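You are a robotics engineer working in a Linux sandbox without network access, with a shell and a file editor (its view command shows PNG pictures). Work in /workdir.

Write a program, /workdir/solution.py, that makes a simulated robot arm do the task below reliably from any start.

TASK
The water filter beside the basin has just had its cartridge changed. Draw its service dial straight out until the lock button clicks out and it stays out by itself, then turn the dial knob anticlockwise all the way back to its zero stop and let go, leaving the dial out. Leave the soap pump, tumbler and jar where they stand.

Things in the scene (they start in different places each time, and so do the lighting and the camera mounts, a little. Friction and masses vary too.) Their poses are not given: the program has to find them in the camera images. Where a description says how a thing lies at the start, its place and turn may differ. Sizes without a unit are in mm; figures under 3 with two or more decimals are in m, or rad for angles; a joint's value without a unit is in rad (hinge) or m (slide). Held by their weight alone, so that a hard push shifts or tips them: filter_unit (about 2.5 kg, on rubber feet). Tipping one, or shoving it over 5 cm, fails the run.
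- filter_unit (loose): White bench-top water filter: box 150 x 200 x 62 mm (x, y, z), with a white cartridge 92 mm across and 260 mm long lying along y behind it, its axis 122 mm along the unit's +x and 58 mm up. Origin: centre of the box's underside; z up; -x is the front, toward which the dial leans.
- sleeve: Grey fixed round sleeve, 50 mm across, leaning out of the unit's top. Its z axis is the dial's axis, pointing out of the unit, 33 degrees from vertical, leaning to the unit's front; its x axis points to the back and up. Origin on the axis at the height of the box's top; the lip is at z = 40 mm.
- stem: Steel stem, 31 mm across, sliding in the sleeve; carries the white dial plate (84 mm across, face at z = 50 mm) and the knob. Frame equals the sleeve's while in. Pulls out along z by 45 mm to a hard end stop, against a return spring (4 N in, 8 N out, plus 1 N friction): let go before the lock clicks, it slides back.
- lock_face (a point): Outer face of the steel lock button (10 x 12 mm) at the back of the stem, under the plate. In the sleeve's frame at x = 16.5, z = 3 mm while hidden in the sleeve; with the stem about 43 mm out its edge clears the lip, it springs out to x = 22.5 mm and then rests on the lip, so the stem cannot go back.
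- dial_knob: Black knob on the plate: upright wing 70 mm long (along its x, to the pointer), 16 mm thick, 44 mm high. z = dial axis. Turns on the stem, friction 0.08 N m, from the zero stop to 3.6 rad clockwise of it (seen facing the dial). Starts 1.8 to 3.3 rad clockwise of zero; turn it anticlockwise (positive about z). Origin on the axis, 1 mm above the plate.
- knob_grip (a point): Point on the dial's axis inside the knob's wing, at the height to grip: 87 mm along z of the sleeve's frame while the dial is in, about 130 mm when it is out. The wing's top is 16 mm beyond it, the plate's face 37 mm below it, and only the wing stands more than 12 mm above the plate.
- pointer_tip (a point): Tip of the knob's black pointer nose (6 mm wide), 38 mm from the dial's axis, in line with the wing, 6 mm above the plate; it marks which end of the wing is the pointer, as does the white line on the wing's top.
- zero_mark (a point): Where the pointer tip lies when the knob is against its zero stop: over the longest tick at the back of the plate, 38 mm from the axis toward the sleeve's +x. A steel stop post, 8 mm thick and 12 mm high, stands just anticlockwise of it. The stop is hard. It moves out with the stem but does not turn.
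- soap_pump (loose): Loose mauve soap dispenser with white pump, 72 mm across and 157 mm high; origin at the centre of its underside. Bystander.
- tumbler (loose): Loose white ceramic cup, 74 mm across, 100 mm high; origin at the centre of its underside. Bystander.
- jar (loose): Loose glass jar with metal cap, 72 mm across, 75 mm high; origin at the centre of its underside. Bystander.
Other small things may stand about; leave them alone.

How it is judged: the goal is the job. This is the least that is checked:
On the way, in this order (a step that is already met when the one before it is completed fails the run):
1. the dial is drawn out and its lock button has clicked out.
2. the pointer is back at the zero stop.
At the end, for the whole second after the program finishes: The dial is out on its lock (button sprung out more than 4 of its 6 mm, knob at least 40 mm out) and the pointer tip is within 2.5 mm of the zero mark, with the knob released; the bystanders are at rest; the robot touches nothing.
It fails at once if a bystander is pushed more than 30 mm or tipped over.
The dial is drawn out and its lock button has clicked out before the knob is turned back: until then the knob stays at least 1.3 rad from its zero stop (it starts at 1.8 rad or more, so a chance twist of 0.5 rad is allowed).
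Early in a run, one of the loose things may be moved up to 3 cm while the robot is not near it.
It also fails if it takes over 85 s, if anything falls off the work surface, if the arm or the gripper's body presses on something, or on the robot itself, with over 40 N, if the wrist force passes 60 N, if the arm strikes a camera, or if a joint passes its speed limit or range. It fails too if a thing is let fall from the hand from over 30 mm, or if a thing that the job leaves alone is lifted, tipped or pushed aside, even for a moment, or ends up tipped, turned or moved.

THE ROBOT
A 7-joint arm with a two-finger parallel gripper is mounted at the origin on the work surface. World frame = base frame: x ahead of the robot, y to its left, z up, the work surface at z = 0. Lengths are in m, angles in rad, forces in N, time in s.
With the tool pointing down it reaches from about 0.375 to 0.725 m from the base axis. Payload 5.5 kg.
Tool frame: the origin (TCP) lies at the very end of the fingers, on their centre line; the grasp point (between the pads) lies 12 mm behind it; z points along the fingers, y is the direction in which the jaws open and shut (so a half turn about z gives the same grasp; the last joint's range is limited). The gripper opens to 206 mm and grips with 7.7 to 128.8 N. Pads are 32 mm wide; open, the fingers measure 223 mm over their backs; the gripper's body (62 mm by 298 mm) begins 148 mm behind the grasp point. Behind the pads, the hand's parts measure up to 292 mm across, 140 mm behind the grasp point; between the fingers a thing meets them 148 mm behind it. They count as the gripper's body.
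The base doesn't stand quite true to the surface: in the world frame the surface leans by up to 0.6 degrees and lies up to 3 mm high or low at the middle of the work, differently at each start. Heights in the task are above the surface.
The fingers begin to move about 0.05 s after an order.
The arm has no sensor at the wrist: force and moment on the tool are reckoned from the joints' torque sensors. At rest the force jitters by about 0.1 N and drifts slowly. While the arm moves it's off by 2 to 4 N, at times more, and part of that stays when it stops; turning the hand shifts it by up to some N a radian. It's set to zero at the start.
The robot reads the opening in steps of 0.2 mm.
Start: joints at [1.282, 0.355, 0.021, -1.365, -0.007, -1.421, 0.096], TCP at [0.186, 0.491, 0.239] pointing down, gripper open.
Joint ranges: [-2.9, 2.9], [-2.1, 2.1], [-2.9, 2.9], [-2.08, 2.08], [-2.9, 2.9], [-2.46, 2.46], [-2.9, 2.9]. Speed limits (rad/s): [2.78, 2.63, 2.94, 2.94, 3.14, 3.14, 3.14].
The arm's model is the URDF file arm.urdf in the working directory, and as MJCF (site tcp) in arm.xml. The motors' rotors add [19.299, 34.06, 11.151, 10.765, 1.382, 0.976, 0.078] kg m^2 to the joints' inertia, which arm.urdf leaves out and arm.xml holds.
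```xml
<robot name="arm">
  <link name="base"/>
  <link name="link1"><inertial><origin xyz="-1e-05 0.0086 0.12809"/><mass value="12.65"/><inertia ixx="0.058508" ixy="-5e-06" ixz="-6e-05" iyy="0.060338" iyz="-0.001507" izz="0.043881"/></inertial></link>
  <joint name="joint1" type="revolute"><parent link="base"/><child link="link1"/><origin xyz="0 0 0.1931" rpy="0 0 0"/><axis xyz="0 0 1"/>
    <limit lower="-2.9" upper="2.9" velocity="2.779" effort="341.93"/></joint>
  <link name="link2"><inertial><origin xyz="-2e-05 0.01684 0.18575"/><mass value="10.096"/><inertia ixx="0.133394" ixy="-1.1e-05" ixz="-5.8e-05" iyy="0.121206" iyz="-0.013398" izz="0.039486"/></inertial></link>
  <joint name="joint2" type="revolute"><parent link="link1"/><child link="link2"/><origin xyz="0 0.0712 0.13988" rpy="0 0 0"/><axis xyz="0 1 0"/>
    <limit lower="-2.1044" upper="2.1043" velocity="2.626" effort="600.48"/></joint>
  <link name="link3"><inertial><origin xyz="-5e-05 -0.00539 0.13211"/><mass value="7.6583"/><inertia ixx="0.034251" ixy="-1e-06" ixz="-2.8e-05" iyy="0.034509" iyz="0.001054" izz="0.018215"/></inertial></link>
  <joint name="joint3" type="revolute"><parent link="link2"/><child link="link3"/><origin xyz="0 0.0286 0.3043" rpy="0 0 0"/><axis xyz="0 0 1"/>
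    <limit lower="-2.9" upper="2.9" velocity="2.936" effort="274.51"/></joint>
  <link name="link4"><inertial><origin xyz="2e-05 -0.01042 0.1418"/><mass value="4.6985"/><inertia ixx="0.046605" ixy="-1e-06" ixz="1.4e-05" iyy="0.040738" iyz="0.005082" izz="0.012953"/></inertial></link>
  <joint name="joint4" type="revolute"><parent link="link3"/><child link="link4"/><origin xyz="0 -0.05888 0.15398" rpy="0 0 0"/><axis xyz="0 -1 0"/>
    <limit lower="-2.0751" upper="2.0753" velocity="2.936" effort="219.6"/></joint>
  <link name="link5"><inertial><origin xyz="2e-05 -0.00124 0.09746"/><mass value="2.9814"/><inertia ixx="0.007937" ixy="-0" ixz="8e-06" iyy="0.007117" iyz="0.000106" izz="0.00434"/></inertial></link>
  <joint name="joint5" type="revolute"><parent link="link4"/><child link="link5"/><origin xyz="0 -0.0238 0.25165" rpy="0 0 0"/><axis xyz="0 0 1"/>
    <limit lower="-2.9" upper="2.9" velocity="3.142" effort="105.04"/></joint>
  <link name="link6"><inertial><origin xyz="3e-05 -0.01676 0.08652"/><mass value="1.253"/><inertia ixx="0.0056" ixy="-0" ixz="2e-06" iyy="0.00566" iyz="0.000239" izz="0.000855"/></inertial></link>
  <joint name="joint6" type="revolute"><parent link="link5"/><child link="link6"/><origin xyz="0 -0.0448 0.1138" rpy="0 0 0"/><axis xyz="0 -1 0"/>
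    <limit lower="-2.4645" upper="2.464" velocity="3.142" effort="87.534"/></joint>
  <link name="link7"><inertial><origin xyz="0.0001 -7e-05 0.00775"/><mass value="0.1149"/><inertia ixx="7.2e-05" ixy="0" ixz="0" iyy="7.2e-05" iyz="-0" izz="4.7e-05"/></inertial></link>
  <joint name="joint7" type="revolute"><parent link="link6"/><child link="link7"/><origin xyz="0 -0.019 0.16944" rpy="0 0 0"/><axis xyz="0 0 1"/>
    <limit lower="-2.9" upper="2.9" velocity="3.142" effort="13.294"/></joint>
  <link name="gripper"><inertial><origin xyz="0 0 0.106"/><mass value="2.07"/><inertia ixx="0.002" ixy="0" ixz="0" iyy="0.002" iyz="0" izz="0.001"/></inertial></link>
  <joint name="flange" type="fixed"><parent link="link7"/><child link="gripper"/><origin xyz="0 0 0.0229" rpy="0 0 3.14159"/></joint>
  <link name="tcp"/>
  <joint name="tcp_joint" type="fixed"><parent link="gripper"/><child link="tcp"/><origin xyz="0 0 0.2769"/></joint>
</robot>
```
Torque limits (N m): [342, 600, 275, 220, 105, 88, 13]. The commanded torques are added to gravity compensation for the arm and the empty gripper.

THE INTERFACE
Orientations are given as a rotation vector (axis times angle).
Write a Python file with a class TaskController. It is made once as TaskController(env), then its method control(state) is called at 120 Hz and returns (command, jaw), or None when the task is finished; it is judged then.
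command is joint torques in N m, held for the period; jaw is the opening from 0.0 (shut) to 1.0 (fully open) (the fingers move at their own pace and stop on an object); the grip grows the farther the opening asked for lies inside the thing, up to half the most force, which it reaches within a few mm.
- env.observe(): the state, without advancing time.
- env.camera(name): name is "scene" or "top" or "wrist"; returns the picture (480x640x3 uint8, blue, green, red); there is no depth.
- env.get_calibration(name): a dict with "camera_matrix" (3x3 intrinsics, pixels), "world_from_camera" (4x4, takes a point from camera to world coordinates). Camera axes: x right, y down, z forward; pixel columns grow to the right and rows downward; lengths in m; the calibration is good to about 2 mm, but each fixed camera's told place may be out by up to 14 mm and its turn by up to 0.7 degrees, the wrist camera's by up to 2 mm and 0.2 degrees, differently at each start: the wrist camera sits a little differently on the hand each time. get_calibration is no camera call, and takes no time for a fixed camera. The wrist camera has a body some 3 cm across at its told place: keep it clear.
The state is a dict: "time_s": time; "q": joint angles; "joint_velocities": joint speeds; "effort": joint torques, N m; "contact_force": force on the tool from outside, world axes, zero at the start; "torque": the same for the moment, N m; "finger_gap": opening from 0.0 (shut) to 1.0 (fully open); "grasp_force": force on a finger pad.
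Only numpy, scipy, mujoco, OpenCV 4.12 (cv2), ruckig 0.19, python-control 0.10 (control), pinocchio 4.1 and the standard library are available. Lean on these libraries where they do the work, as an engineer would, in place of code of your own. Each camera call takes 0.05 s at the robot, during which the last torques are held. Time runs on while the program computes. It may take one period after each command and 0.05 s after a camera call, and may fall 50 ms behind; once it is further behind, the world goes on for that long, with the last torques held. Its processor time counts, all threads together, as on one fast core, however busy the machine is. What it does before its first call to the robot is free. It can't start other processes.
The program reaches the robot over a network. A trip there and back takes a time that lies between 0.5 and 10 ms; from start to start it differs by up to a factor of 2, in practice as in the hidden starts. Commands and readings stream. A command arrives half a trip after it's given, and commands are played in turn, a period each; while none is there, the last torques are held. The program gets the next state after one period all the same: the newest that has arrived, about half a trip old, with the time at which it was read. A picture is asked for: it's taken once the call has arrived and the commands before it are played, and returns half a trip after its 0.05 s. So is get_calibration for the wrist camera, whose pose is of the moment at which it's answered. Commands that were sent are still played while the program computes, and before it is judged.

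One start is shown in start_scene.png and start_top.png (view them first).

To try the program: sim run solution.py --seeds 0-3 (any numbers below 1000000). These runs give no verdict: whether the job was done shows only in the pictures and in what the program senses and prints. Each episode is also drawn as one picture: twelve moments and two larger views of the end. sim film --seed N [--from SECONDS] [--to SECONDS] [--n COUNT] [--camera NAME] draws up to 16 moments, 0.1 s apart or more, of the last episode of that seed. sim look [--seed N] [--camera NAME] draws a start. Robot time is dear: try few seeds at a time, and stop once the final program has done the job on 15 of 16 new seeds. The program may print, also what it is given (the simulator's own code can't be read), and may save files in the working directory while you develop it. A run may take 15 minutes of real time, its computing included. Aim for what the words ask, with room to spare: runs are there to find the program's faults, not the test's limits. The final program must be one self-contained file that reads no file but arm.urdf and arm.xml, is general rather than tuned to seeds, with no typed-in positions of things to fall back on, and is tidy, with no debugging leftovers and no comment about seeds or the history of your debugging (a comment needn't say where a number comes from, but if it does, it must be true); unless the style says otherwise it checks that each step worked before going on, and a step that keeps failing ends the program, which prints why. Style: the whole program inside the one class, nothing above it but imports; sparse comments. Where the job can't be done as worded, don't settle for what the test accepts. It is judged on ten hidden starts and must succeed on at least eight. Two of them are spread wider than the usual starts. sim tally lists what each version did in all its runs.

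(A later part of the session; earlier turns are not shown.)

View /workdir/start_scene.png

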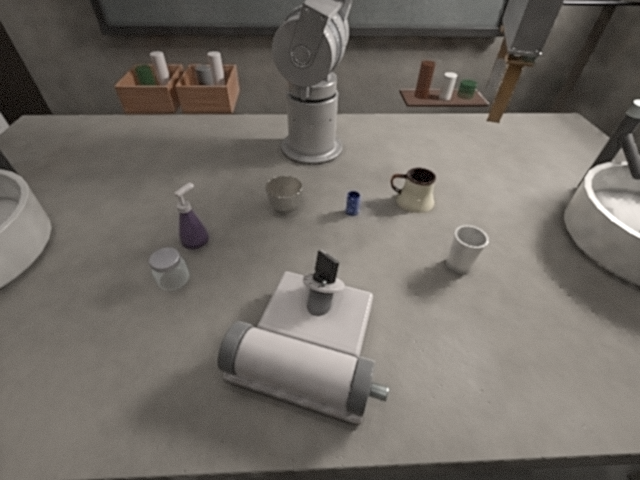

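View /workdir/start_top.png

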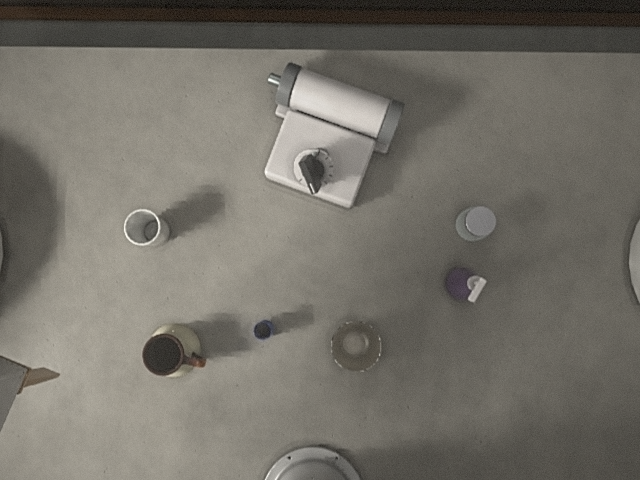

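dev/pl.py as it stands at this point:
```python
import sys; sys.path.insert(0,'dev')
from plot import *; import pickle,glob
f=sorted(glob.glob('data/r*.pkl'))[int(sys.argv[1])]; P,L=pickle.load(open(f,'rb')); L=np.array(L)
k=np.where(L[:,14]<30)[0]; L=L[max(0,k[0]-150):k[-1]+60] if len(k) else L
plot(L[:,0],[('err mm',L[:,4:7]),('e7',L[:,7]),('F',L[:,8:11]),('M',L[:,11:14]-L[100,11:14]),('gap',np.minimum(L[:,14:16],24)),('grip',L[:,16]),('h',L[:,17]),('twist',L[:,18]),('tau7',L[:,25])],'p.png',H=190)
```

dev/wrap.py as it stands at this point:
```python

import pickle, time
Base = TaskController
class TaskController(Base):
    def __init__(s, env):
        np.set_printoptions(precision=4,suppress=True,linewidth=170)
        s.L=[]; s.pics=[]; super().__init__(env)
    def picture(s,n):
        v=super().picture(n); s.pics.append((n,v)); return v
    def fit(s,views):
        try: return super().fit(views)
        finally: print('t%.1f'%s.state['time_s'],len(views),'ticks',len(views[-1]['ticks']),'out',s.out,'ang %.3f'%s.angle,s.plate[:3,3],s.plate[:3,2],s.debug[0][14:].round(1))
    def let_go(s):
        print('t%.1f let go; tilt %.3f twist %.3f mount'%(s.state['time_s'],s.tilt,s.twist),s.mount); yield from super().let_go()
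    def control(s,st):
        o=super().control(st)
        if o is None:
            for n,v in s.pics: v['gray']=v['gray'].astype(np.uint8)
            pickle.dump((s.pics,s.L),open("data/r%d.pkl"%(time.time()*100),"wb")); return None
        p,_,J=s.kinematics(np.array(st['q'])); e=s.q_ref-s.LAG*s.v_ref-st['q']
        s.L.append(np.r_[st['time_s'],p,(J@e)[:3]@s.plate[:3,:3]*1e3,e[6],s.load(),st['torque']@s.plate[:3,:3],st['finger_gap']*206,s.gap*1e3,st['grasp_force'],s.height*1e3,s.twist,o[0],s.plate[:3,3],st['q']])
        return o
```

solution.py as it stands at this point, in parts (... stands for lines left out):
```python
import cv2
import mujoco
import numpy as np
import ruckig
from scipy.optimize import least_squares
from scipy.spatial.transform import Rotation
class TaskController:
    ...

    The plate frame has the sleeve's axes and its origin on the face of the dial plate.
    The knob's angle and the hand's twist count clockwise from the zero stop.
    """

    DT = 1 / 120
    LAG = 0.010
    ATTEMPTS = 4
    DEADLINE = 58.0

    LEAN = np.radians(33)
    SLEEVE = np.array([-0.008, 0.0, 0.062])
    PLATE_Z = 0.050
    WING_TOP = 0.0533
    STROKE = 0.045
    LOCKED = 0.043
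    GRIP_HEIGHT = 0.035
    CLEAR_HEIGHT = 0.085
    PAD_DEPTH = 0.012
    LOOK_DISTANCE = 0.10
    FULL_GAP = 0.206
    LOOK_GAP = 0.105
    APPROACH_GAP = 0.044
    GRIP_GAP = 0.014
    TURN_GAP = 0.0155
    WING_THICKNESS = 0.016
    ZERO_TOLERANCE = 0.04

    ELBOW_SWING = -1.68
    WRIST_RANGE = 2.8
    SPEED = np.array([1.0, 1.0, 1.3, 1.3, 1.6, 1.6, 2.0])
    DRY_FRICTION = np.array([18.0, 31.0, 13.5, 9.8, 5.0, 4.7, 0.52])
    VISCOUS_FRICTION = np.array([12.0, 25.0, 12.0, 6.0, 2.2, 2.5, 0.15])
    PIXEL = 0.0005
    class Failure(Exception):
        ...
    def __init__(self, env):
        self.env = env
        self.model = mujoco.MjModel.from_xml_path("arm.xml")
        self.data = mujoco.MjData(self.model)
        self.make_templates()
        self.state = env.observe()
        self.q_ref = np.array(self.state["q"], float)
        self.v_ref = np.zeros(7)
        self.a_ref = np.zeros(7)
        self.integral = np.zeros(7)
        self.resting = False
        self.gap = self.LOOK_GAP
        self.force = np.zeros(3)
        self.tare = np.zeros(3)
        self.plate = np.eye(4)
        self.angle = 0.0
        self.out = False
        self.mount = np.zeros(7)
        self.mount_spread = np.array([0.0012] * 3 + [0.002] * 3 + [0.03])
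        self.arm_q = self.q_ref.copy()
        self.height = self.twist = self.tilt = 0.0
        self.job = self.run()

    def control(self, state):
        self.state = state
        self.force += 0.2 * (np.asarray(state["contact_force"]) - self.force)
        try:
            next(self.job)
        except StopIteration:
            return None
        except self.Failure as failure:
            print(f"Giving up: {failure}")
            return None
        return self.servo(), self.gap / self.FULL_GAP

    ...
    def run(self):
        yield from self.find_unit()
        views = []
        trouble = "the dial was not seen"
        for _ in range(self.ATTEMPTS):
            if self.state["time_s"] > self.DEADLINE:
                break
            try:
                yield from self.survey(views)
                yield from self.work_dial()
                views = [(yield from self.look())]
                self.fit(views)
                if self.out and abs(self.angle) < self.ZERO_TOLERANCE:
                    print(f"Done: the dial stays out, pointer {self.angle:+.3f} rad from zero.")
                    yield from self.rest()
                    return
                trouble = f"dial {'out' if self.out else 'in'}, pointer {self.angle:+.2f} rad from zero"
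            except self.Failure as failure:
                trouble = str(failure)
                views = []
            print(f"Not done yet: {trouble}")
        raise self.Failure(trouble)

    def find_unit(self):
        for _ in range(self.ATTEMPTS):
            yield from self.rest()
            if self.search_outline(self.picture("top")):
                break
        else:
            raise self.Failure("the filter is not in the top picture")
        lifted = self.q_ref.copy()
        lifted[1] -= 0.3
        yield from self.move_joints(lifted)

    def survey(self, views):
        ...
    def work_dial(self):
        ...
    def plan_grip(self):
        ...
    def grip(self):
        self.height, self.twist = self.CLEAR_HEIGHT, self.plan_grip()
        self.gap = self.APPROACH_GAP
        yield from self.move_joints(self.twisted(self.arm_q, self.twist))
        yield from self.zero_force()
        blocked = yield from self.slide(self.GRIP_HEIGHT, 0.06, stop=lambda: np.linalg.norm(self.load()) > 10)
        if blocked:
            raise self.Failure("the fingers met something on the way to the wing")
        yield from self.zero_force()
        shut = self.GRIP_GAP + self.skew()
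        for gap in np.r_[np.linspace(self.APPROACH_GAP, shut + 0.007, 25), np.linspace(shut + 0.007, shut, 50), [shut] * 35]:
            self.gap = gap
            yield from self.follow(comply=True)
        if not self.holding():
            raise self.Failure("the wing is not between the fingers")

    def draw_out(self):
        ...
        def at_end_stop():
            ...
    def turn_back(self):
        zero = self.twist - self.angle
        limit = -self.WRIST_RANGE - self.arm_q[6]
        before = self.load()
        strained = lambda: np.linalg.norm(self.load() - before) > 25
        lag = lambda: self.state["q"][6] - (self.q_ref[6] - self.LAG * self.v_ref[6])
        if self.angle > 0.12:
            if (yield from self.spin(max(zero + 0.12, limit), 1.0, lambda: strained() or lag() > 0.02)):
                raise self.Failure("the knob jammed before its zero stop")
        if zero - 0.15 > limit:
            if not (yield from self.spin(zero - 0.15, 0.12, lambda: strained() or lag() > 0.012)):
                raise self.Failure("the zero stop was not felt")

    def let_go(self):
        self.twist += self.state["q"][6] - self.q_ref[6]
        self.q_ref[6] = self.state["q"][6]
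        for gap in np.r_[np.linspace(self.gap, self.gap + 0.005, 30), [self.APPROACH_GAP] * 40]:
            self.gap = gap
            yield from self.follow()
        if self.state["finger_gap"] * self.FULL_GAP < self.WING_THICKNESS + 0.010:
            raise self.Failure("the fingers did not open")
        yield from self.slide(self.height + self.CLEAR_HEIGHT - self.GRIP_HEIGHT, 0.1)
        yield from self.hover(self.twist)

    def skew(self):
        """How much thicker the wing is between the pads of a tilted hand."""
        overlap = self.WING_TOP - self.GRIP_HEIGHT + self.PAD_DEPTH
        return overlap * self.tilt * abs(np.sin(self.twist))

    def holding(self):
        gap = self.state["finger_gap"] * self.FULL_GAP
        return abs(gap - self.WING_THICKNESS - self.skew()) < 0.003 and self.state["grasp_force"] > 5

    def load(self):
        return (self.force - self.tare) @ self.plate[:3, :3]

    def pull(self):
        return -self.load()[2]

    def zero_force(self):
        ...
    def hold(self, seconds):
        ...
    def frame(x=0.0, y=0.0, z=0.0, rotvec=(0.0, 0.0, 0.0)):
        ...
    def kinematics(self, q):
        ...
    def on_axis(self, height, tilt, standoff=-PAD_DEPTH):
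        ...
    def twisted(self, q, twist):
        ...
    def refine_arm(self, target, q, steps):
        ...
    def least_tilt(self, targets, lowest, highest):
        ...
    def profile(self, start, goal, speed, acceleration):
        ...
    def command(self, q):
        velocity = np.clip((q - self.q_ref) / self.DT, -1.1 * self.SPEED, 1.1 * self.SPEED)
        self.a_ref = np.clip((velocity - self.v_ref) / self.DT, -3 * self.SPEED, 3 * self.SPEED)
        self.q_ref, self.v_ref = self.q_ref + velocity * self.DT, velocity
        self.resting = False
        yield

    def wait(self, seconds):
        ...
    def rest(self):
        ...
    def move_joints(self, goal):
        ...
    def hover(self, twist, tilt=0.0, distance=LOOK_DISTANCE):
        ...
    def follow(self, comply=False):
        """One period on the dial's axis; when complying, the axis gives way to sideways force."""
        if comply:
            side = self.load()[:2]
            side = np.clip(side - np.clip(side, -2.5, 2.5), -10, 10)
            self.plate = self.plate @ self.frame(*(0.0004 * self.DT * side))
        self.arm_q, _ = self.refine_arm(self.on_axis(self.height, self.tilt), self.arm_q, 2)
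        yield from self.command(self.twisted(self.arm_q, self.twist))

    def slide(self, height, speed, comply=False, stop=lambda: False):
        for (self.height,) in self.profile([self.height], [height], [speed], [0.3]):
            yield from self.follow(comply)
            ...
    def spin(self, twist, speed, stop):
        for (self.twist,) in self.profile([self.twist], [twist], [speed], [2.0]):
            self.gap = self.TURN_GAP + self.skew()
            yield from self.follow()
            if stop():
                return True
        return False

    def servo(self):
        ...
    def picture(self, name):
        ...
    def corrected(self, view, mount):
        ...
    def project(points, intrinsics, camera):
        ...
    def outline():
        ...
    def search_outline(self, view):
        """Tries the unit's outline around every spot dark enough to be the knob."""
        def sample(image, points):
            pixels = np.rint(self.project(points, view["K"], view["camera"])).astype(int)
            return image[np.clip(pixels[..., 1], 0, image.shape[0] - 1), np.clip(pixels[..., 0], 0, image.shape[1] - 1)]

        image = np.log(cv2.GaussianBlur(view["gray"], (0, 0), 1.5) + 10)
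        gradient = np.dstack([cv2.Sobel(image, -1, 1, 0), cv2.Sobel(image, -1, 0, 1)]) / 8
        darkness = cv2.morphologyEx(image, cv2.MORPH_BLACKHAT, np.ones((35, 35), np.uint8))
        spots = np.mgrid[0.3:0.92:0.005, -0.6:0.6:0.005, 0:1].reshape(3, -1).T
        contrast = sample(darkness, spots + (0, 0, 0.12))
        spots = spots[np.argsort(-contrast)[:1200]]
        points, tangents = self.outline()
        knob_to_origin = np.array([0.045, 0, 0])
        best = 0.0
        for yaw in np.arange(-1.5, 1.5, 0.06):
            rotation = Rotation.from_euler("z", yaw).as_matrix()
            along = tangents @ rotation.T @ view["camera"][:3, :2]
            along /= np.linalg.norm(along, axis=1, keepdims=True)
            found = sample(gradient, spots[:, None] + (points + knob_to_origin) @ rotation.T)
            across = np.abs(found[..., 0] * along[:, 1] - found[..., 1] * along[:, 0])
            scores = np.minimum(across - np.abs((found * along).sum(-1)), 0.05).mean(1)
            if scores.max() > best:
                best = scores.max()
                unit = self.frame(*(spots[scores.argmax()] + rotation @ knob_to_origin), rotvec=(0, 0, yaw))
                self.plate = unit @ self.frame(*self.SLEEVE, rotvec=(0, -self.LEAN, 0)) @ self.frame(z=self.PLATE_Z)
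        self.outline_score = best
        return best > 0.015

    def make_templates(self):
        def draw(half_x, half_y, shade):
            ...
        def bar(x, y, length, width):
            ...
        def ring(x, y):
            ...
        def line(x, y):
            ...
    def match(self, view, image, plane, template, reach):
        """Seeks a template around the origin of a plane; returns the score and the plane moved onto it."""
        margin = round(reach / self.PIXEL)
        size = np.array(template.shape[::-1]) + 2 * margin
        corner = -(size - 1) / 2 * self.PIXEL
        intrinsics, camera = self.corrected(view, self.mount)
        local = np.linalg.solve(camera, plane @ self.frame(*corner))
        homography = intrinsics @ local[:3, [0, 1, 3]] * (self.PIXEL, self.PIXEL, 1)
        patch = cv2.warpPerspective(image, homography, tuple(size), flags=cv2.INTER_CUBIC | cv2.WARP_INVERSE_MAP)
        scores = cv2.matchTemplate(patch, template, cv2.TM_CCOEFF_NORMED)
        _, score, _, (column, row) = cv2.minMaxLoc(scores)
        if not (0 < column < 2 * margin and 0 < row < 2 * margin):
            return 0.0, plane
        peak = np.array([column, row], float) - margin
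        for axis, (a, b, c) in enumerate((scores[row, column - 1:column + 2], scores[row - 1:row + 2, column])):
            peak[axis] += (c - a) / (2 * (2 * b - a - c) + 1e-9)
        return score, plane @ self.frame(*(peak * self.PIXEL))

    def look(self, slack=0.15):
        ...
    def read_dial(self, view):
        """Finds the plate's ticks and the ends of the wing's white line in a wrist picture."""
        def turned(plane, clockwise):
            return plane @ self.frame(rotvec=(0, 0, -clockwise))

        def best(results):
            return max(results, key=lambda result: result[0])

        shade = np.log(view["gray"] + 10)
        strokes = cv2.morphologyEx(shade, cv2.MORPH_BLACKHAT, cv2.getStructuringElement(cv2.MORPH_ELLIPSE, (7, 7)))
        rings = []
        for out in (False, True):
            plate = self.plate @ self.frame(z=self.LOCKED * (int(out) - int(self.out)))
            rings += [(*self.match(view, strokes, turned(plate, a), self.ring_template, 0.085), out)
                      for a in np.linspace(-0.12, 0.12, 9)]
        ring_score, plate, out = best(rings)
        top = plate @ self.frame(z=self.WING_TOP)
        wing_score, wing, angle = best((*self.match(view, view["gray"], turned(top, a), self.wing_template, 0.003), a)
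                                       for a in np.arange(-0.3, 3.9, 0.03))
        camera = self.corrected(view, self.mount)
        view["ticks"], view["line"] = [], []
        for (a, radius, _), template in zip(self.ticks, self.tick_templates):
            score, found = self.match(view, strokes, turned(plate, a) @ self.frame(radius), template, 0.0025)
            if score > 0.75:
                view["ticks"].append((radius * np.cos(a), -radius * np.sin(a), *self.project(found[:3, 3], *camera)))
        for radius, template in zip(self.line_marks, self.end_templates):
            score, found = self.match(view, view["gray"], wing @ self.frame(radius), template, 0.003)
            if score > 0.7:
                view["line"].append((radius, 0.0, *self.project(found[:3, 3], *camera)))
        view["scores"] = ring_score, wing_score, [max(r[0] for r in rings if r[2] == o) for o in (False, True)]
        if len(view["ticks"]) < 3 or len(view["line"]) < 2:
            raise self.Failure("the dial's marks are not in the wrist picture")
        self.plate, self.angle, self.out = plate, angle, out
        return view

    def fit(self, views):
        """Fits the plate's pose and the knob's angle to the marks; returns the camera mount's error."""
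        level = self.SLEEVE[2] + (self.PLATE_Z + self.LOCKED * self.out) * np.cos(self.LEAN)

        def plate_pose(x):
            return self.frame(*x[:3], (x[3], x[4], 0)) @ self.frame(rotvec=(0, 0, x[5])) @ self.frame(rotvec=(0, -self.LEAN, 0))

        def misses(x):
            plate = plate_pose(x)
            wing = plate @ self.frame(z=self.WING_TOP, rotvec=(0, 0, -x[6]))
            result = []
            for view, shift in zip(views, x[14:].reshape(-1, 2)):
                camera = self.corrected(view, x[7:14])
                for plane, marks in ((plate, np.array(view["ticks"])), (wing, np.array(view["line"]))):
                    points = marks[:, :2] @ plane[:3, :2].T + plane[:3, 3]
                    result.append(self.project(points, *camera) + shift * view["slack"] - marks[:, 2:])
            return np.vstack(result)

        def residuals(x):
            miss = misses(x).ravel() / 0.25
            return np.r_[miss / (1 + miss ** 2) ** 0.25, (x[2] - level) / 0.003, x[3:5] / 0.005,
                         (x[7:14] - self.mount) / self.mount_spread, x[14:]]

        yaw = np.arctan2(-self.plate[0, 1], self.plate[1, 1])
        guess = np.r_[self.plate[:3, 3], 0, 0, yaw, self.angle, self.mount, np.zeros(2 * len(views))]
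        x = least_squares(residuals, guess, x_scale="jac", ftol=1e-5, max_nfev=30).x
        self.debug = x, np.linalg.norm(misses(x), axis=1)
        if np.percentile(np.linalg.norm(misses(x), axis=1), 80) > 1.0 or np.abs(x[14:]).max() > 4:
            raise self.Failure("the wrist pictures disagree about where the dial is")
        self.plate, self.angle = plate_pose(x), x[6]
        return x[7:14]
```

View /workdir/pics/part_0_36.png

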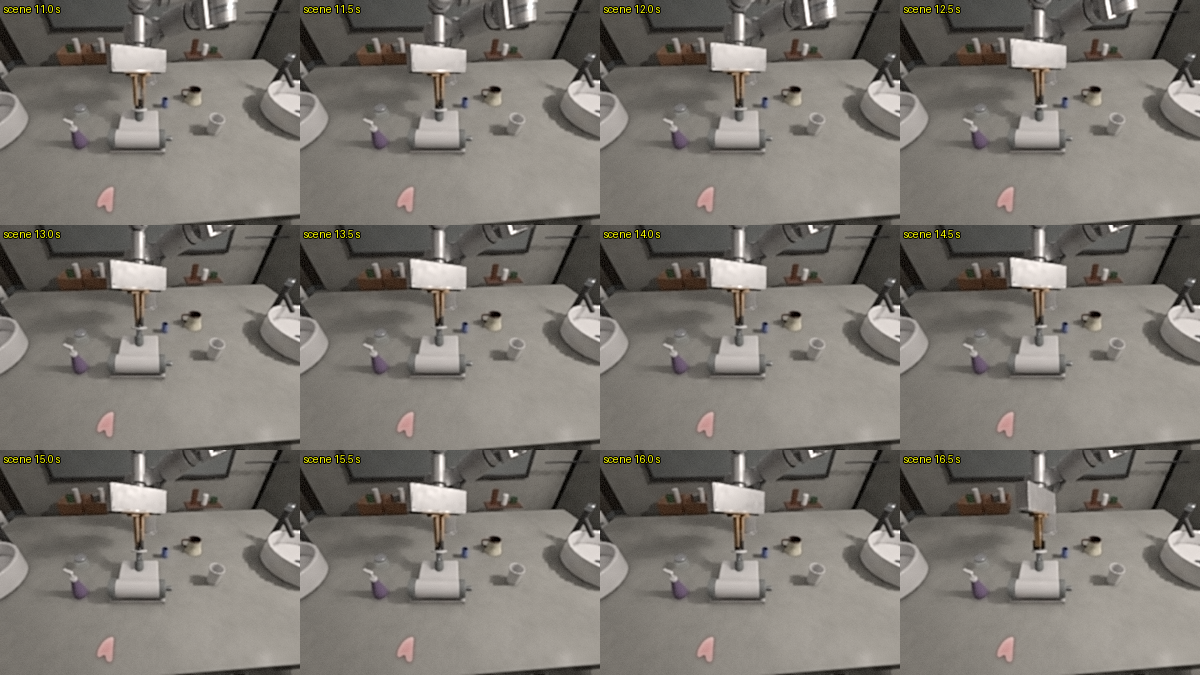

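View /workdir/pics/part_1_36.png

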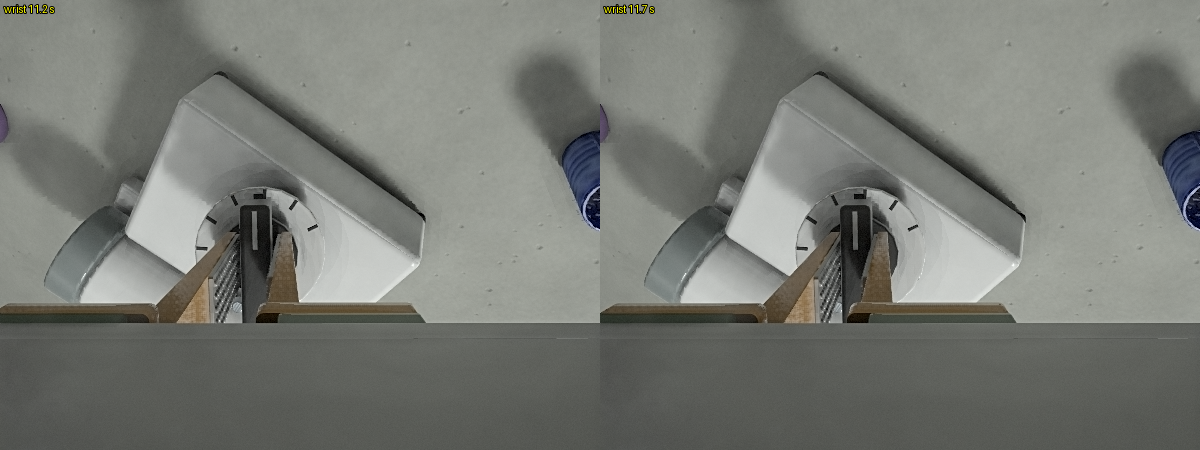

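```bash
cd /workdir; python - <<'E'
s=open('solution.py').read()
def R(a,b):
    global s
    assert a in s,a
    s=s.replace(a,b)
def B(a,b,new):
    global s
    i=s.index(a); j=s.index(b,i) if b else len(s); s=s[:i]+new+s[j:]
R("    GRIP_GAP = 0.014\n    TURN_GAP = 0.0155\n","    GRIP_FORCE = 32.0\n")
B("        shut = self.GRIP_GAP","        if not self.holding","""        for self.gap in np.linspace(self.APPROACH_GAP, self.WING_THICKNESS + 0.003, 40):
            yield from self.follow(comply=True)
        self.gripping = True
        yield from self.hold(1.2)
""")
B("    def skew","    def load",'''    def holding(self):
        gap = self.state["finger_gap"] * self.FULL_GAP
        return abs(gap - self.WING_THICKNESS) < 0.004 and self.state["grasp_force"] > self.GRIP_FORCE / 2

''')
R("            self.gap = self.TURN_GAP + self.skew()\n","")
R("""        self.resting = False
        self.gap =""","""        self.resting = False
        self.gripping = False
        self.gap =""")
R("""        return self.servo(), self.gap""","""        if self.gripping:
            self.gap = max(0.0, self.gap + 0.00014 * self.DT * (state["grasp_force"] - self.GRIP_FORCE))
        return self.servo(), self.gap""")
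B("    def let_go","            yield from self.follow()","""    def let_go(self):
        self.gripping = False
        self.twist += self.state["q"][6] - self.q_ref[6]
        self.q_ref[6] = self.state["q"][6]
        for self.gap in np.r_[np.linspace(self.gap, self.gap + 0.005, 30), [self.APPROACH_GAP] * 40]:
""")
open('solution.py','w').write(s)
E
cat solution.py dev/wrap.py > dev/dbg.py; sim run dev/dbg.py --seeds 32;  python dev/pl.py -1; sim run dev/dbg.py --seeds 12;  sim run dev/dbg.py --seeds 18
```

View /workdir/p.png

```text
seed 32: ran (27.88 s, 1.73 s of it while the program computed)
  peaks (forces smoothed over 0.04 s; joint_speed as a share of its limit): {'wrist_N': 13.69, 'joint_speed': 0.64}
  printed:
    t3.7 1 ticks 4 out False ang 2.057 [0.4753 0.0134 0.1035] [-0.54    0.0756  0.8383] [-0.2 -0.1]
    t5.4 2 ticks 5 out False ang 2.010 [0.4951 0.0216 0.1156] [-0.54    0.0756  0.8383] [ 9.3 11.4 -0.7 -1.3]
    Not done yet: the wrist pictures disagree about where the dial is
    t7.2 1 ticks 4 out False ang 2.057 [0.5001 0.022  0.1035] [-0.5396  0.0768  0.8384] [-0.1 -0. ]
    t9.0 2 ticks 6 out False ang 2.048 [0.5004 0.0219 0.1037] [-0.5405  0.0757  0.8379] [-0.1  0.1 -0.  -0. ]
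    t11.1 3 ticks 7 out False ang 2.041 [0.5008 0.0207 0.1044] [-0.5404  0.0773  0.8378] [-0.   0.1 -0.   0.  -0.  -0. ]
    t23.4 let go; tilt 0.040 twist -0.030 mount [ 0.001  -0.0007 -0.0002  0.      0.001  -0.0001 -0.0196]
    t26.3 1 ticks 6 out True ang -0.008 [0.477  0.0241 0.1401] [-0.5415  0.0775  0.8371] [-0. -0.]
    Done: the dial stays out, pointer -0.008 rad from zero.
seed 32 drawn, picture: /workdir/pics/film_6_32.png
1 run
seed 12: ran (24.82 s, 1.29 s of it while the program computed)
  peaks (forces smoothed over 0.04 s; joint_speed as a share of its limit): {'wrist_N': 13.79, 'joint_speed': 0.64}
  printed:
    t3.6 1 ticks 7 out False ang 3.199 [0.5653 0.0609 0.1038] [-0.5308  0.1393  0.836 ] [ 0.  -0.6]
    t5.3 2 ticks 5 out False ang 3.201 [0.5661 0.0596 0.106 ] [-0.5311  0.1398  0.8357] [-0.  -0.  -0.  -0.1]
    t7.5 3 ticks 6 out False ang 3.197 [0.5661 0.0595 0.1056] [-0.5307  0.1416  0.8356] [ 0.1 -0.  -0.1 -0.  -0.  -0. ]
    t20.6 let go; tilt 0.000 twist -0.027 mount [ 0.0007 -0.0003 -0.0001 -0.0006  0.0011  0.0004 -0.0221]
    t23.3 1 ticks 6 out True ang -0.013 [0.5431 0.0657 0.1405] [-0.5269  0.1414  0.8381] [ 0. -0.]
    Done: the dial stays out, pointer -0.013 rad from zero.
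seed 12 drawn, picture: /workdir/pics/film_7_12.png
1 run
seed 18: ran (24.46 s, 1.17 s of it while the program computed)
  peaks (forces smoothed over 0.04 s; joint_speed as a share of its limit): {'wrist_N': 13.04, 'joint_speed': 0.64}
  printed:
    t3.6 1 ticks 7 out False ang 2.821 [0.5263 0.0658 0.1034] [-0.5173  0.1782  0.8371] [-0.2 -0.4]
    t5.3 2 ticks 7 out False ang 2.822 [0.528  0.0655 0.1053] [-0.5185  0.1781  0.8363] [ 0.2  0.3 -0.1 -0. ]
    t7.4 3 ticks 7 out False ang 2.818 [0.5286 0.0646 0.1062] [-0.518   0.1782  0.8366] [-0.4 -0.   0.  -0.   0.   0.1]
    t20.1 let go; tilt 0.000 twist -0.026 mount [ 0.0003 -0.0016 -0.0001  0.0006  0.     -0.0002 -0.0218]
    t22.8 1 ticks 6 out True ang -0.001 [0.5065 0.0721 0.1405] [-0.5158  0.182   0.8372] [ 0. -0.]
    Done: the dial stays out, pointer -0.001 rad from zero.
seed 18 drawn, picture: /workdir/pics/film_8_18.png
1 run
```

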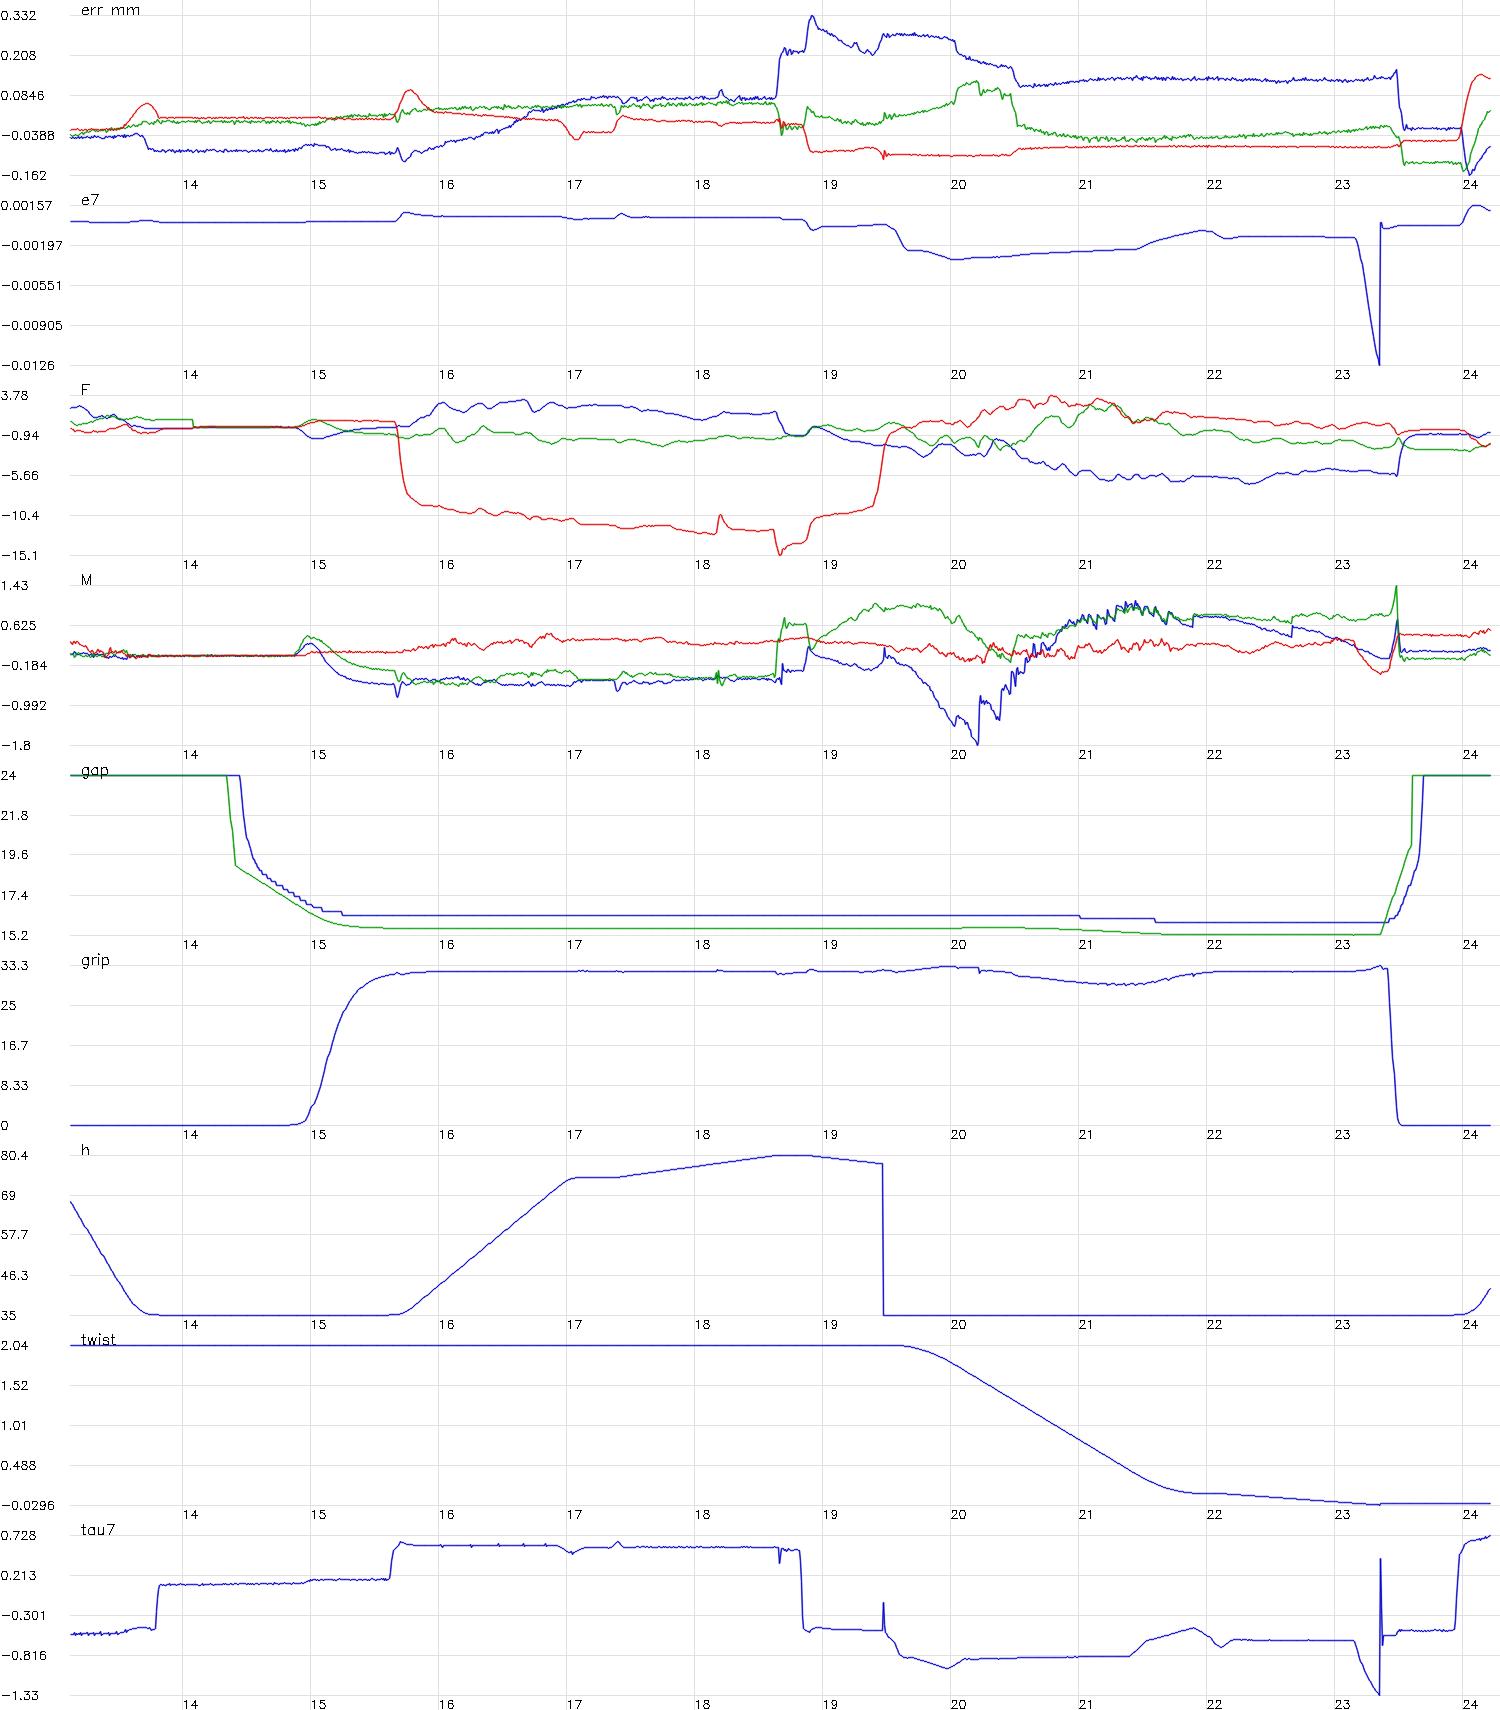

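```bash
cd /workdir; python - <<'E'
s=open('solution.py').read()
def R(a,b):
    global s
    assert a in s,a
    s=s.replace(a,b)
def B(a,b,new):
    global s
    i=s.index(a); j=s.index(b,i) if b else len(s); s=s[:i]+new+s[j:]
R("ATTEMPTS = 4","ATTEMPTS = 5")
R("        self.outline_score = best\n","")
R("        self.debug = x, np.linalg.norm(misses(x), axis=1)\n","")
B('        view["scores"]','        if len(view["ticks"])',"")
R("ring_score, plate, out =","_, plate, out =")
B("        wing_score, wing","        camera = self.corr","""        _, wing, angle = best((*self.match(view, view["gray"], turned(top, a), self.wing_template, 0.003), a)
                              for a in np.arange(-0.3, 3.9, 0.03))
""")
R("""self.twisted(self.arm_q, self.twist))
        yield from self.zero_force()
""","""self.twisted(self.arm_q, self.twist))
        yield from self.rest()
        if not self.wing_in_place(self.picture("wrist")):
            raise self.Failure("the wing is no longer where it was measured")
        yield from self.zero_force()
""")
R("""    def fit(self""","""    def wing_in_place(self, view):
        wing = self.plate @ self.frame(z=self.WING_TOP, rotvec=(0, 0, -self.angle))
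        score, _ = self.match(view, view["gray"], wing, self.wing_template, 0.003)
        return score > 0.6

    def fit(self""")
R("""        yield from self.slide(self.height + self.CLEAR_HEIGHT - self.GRIP_HEIGHT, 0.1)
""","""        yield from self.slide(self.CLEAR_HEIGHT + (0.0 if self.out else self.STROKE), 0.1)
""")
R("""            if self.state["time_s"] > self.DEADLINE:""","""            if self.state["time_s"] > self.DEADLINE or self.holding():""")
B("        before = self.load()","    def let_go",'''        before = self.load()

        def resisted(lag):
            behind = self.state["q"][6] - self.q_ref[6] + self.LAG * self.v_ref[6]
            return behind > lag or np.linalg.norm(self.load() - before) > 25

        if self.angle > 0.12 and (yield from self.spin(max(zero + 0.12, limit), 1.0, lambda: resisted(0.02))):
            raise self.Failure("the knob jammed before its zero stop")
        # Where joint 7 runs out first, the next attempt finishes the turn with a fresh grip.
        if zero - 0.15 > limit and not (yield from self.spin(zero - 0.15, 0.12, lambda: resisted(0.012))):
            raise self.Failure("the zero stop was not felt")

''')
R("""                    yield from self.rest()
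                    return""","""                    return""")
open('solution.py','w').write(s)
E
sed -i "s/,s.debug\[0\]\[14:\].round(1))/)/" dev/wrap.py
python - <<'E'
s=open('/workdir/dev/wrap.py').read()
s=s.replace("    def let_go","""    def wing_in_place(s,v):
        w=s.plate@s.frame(z=s.WING_TOP,rotvec=(0,0,-s.angle)); sc,f=s.match(v,v['gray'],w,s.wing_template,.003)
        print('wing %.2f'%sc,(np.linalg.inv(w)@f)[:2,3]*1e3); return super().wing_in_place(v)
    def let_go""")
open('/workdir/dev/wrap.py','w').write(s)
E
cat > dev/faults.py <<'E'

Logged = TaskController
class TaskController(Logged):
    WRIST_RANGE=2.3
    n=0
    def work_dial(s):
        s.n+=1
        if s.n==1: s.plate=s.plate@s.frame(0.008,0.006)
        yield from super().work_dial()
    def draw_out(s):
        if s.n==2: s.STROKE,s.LOCKED=0.037,0.035
        try: yield from super().draw_out()
        finally: s.STROKE,s.LOCKED=0.045,0.043
E
cat solution.py dev/wrap.py dev/faults.py > dev/flt.py; sim run dev/flt.py --seeds 12; python dev/pl.py -1
```

View /workdir/p.png

```text
seed 12: ran (69.09 s, 3.23 s of it while the program computed)
  peaks (forces smoothed over 0.04 s; joint_speed as a share of its limit): {'wrist_N': 15.23, 'joint_speed': 0.64}
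  printed:
    t3.6 1 ticks 7 out False ang 3.199 [0.5653 0.0609 0.1038] [-0.5308  0.1393  0.836 ]
    t5.8 2 ticks 6 out False ang 3.202 [0.5657 0.0593 0.1057] [-0.53    0.1397  0.8364]
    t8.1 3 ticks 7 out False ang 3.197 [0.5658 0.0596 0.1061] [-0.5304  0.1414  0.8359]
    wing 0.00 [0. 0.]
    t9.3 let go; tilt 0.000 twist 0.055 mount [ 0.0008 -0.0004 -0.     -0.0011  0.0008  0.0003 -0.0228]
    Not done yet: the wing is no longer where it was measured
    t13.0 1 ticks 7 out False ang 3.206 [0.5652 0.0598 0.105 ] [-0.5309  0.139   0.836 ]
    t15.2 2 ticks 6 out False ang 3.203 [0.5656 0.0596 0.106 ] [-0.5299  0.1399  0.8364]
    t17.3 3 ticks 7 out False ang 3.199 [0.5658 0.0597 0.1061] [-0.5304  0.1412  0.8359]
    wing 0.94 [0.1813 0.0365]
    t32.6 let go; tilt 0.000 twist 0.057 mount [ 0.0008 -0.0005 -0.0001 -0.0014  0.0009  0.0004 -0.0231]
    Not done yet: the dial did not lock out
    t36.7 1 ticks 7 out False ang 3.208 [0.5653 0.0598 0.1056] [-0.5306  0.1392  0.8361]
    t39.0 2 ticks 6 out False ang 3.207 [0.5656 0.0597 0.1061] [-0.5295  0.1398  0.8367]
    t41.1 3 ticks 7 out False ang 3.206 [0.5657 0.0597 0.1061] [-0.5297  0.1404  0.8365]
    wing 0.94 [0.187  0.0131]
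    t51.9 let go; tilt 0.000 twist -1.807 mount [ 0.0008 -0.0006 -0.0001 -0.0017  0.0008  0.0004 -0.023 ]
    t54.5 1 ticks 7 out True ang 1.329 [0.5424 0.0659 0.1418] [-0.5271  0.1422  0.8378]
    Not done yet: dial out, pointer +1.33 rad from zero
    t57.2 2 ticks 8 out True ang 1.328 [0.5424 0.0659 0.1418] [-0.5284  0.1428  0.8369]
    wing 0.97 [-0.0178 -0.015 ]
    t64.8 let go; tilt 0.000 twist -0.032 mount [ 0.0007 -0.0007 -0.     -0.0017  0.0009  0.0005 -0.0222]
    t67.5 1 ticks 6 out True ang -0.006 [0.5429 0.0659 0.1407] [-0.5263  0.1407  0.8386]
    Done: the dial stays out, pointer -0.006 rad from zero.
seed 12 drawn, picture: /workdir/pics/film_9_12.png
1 run
```

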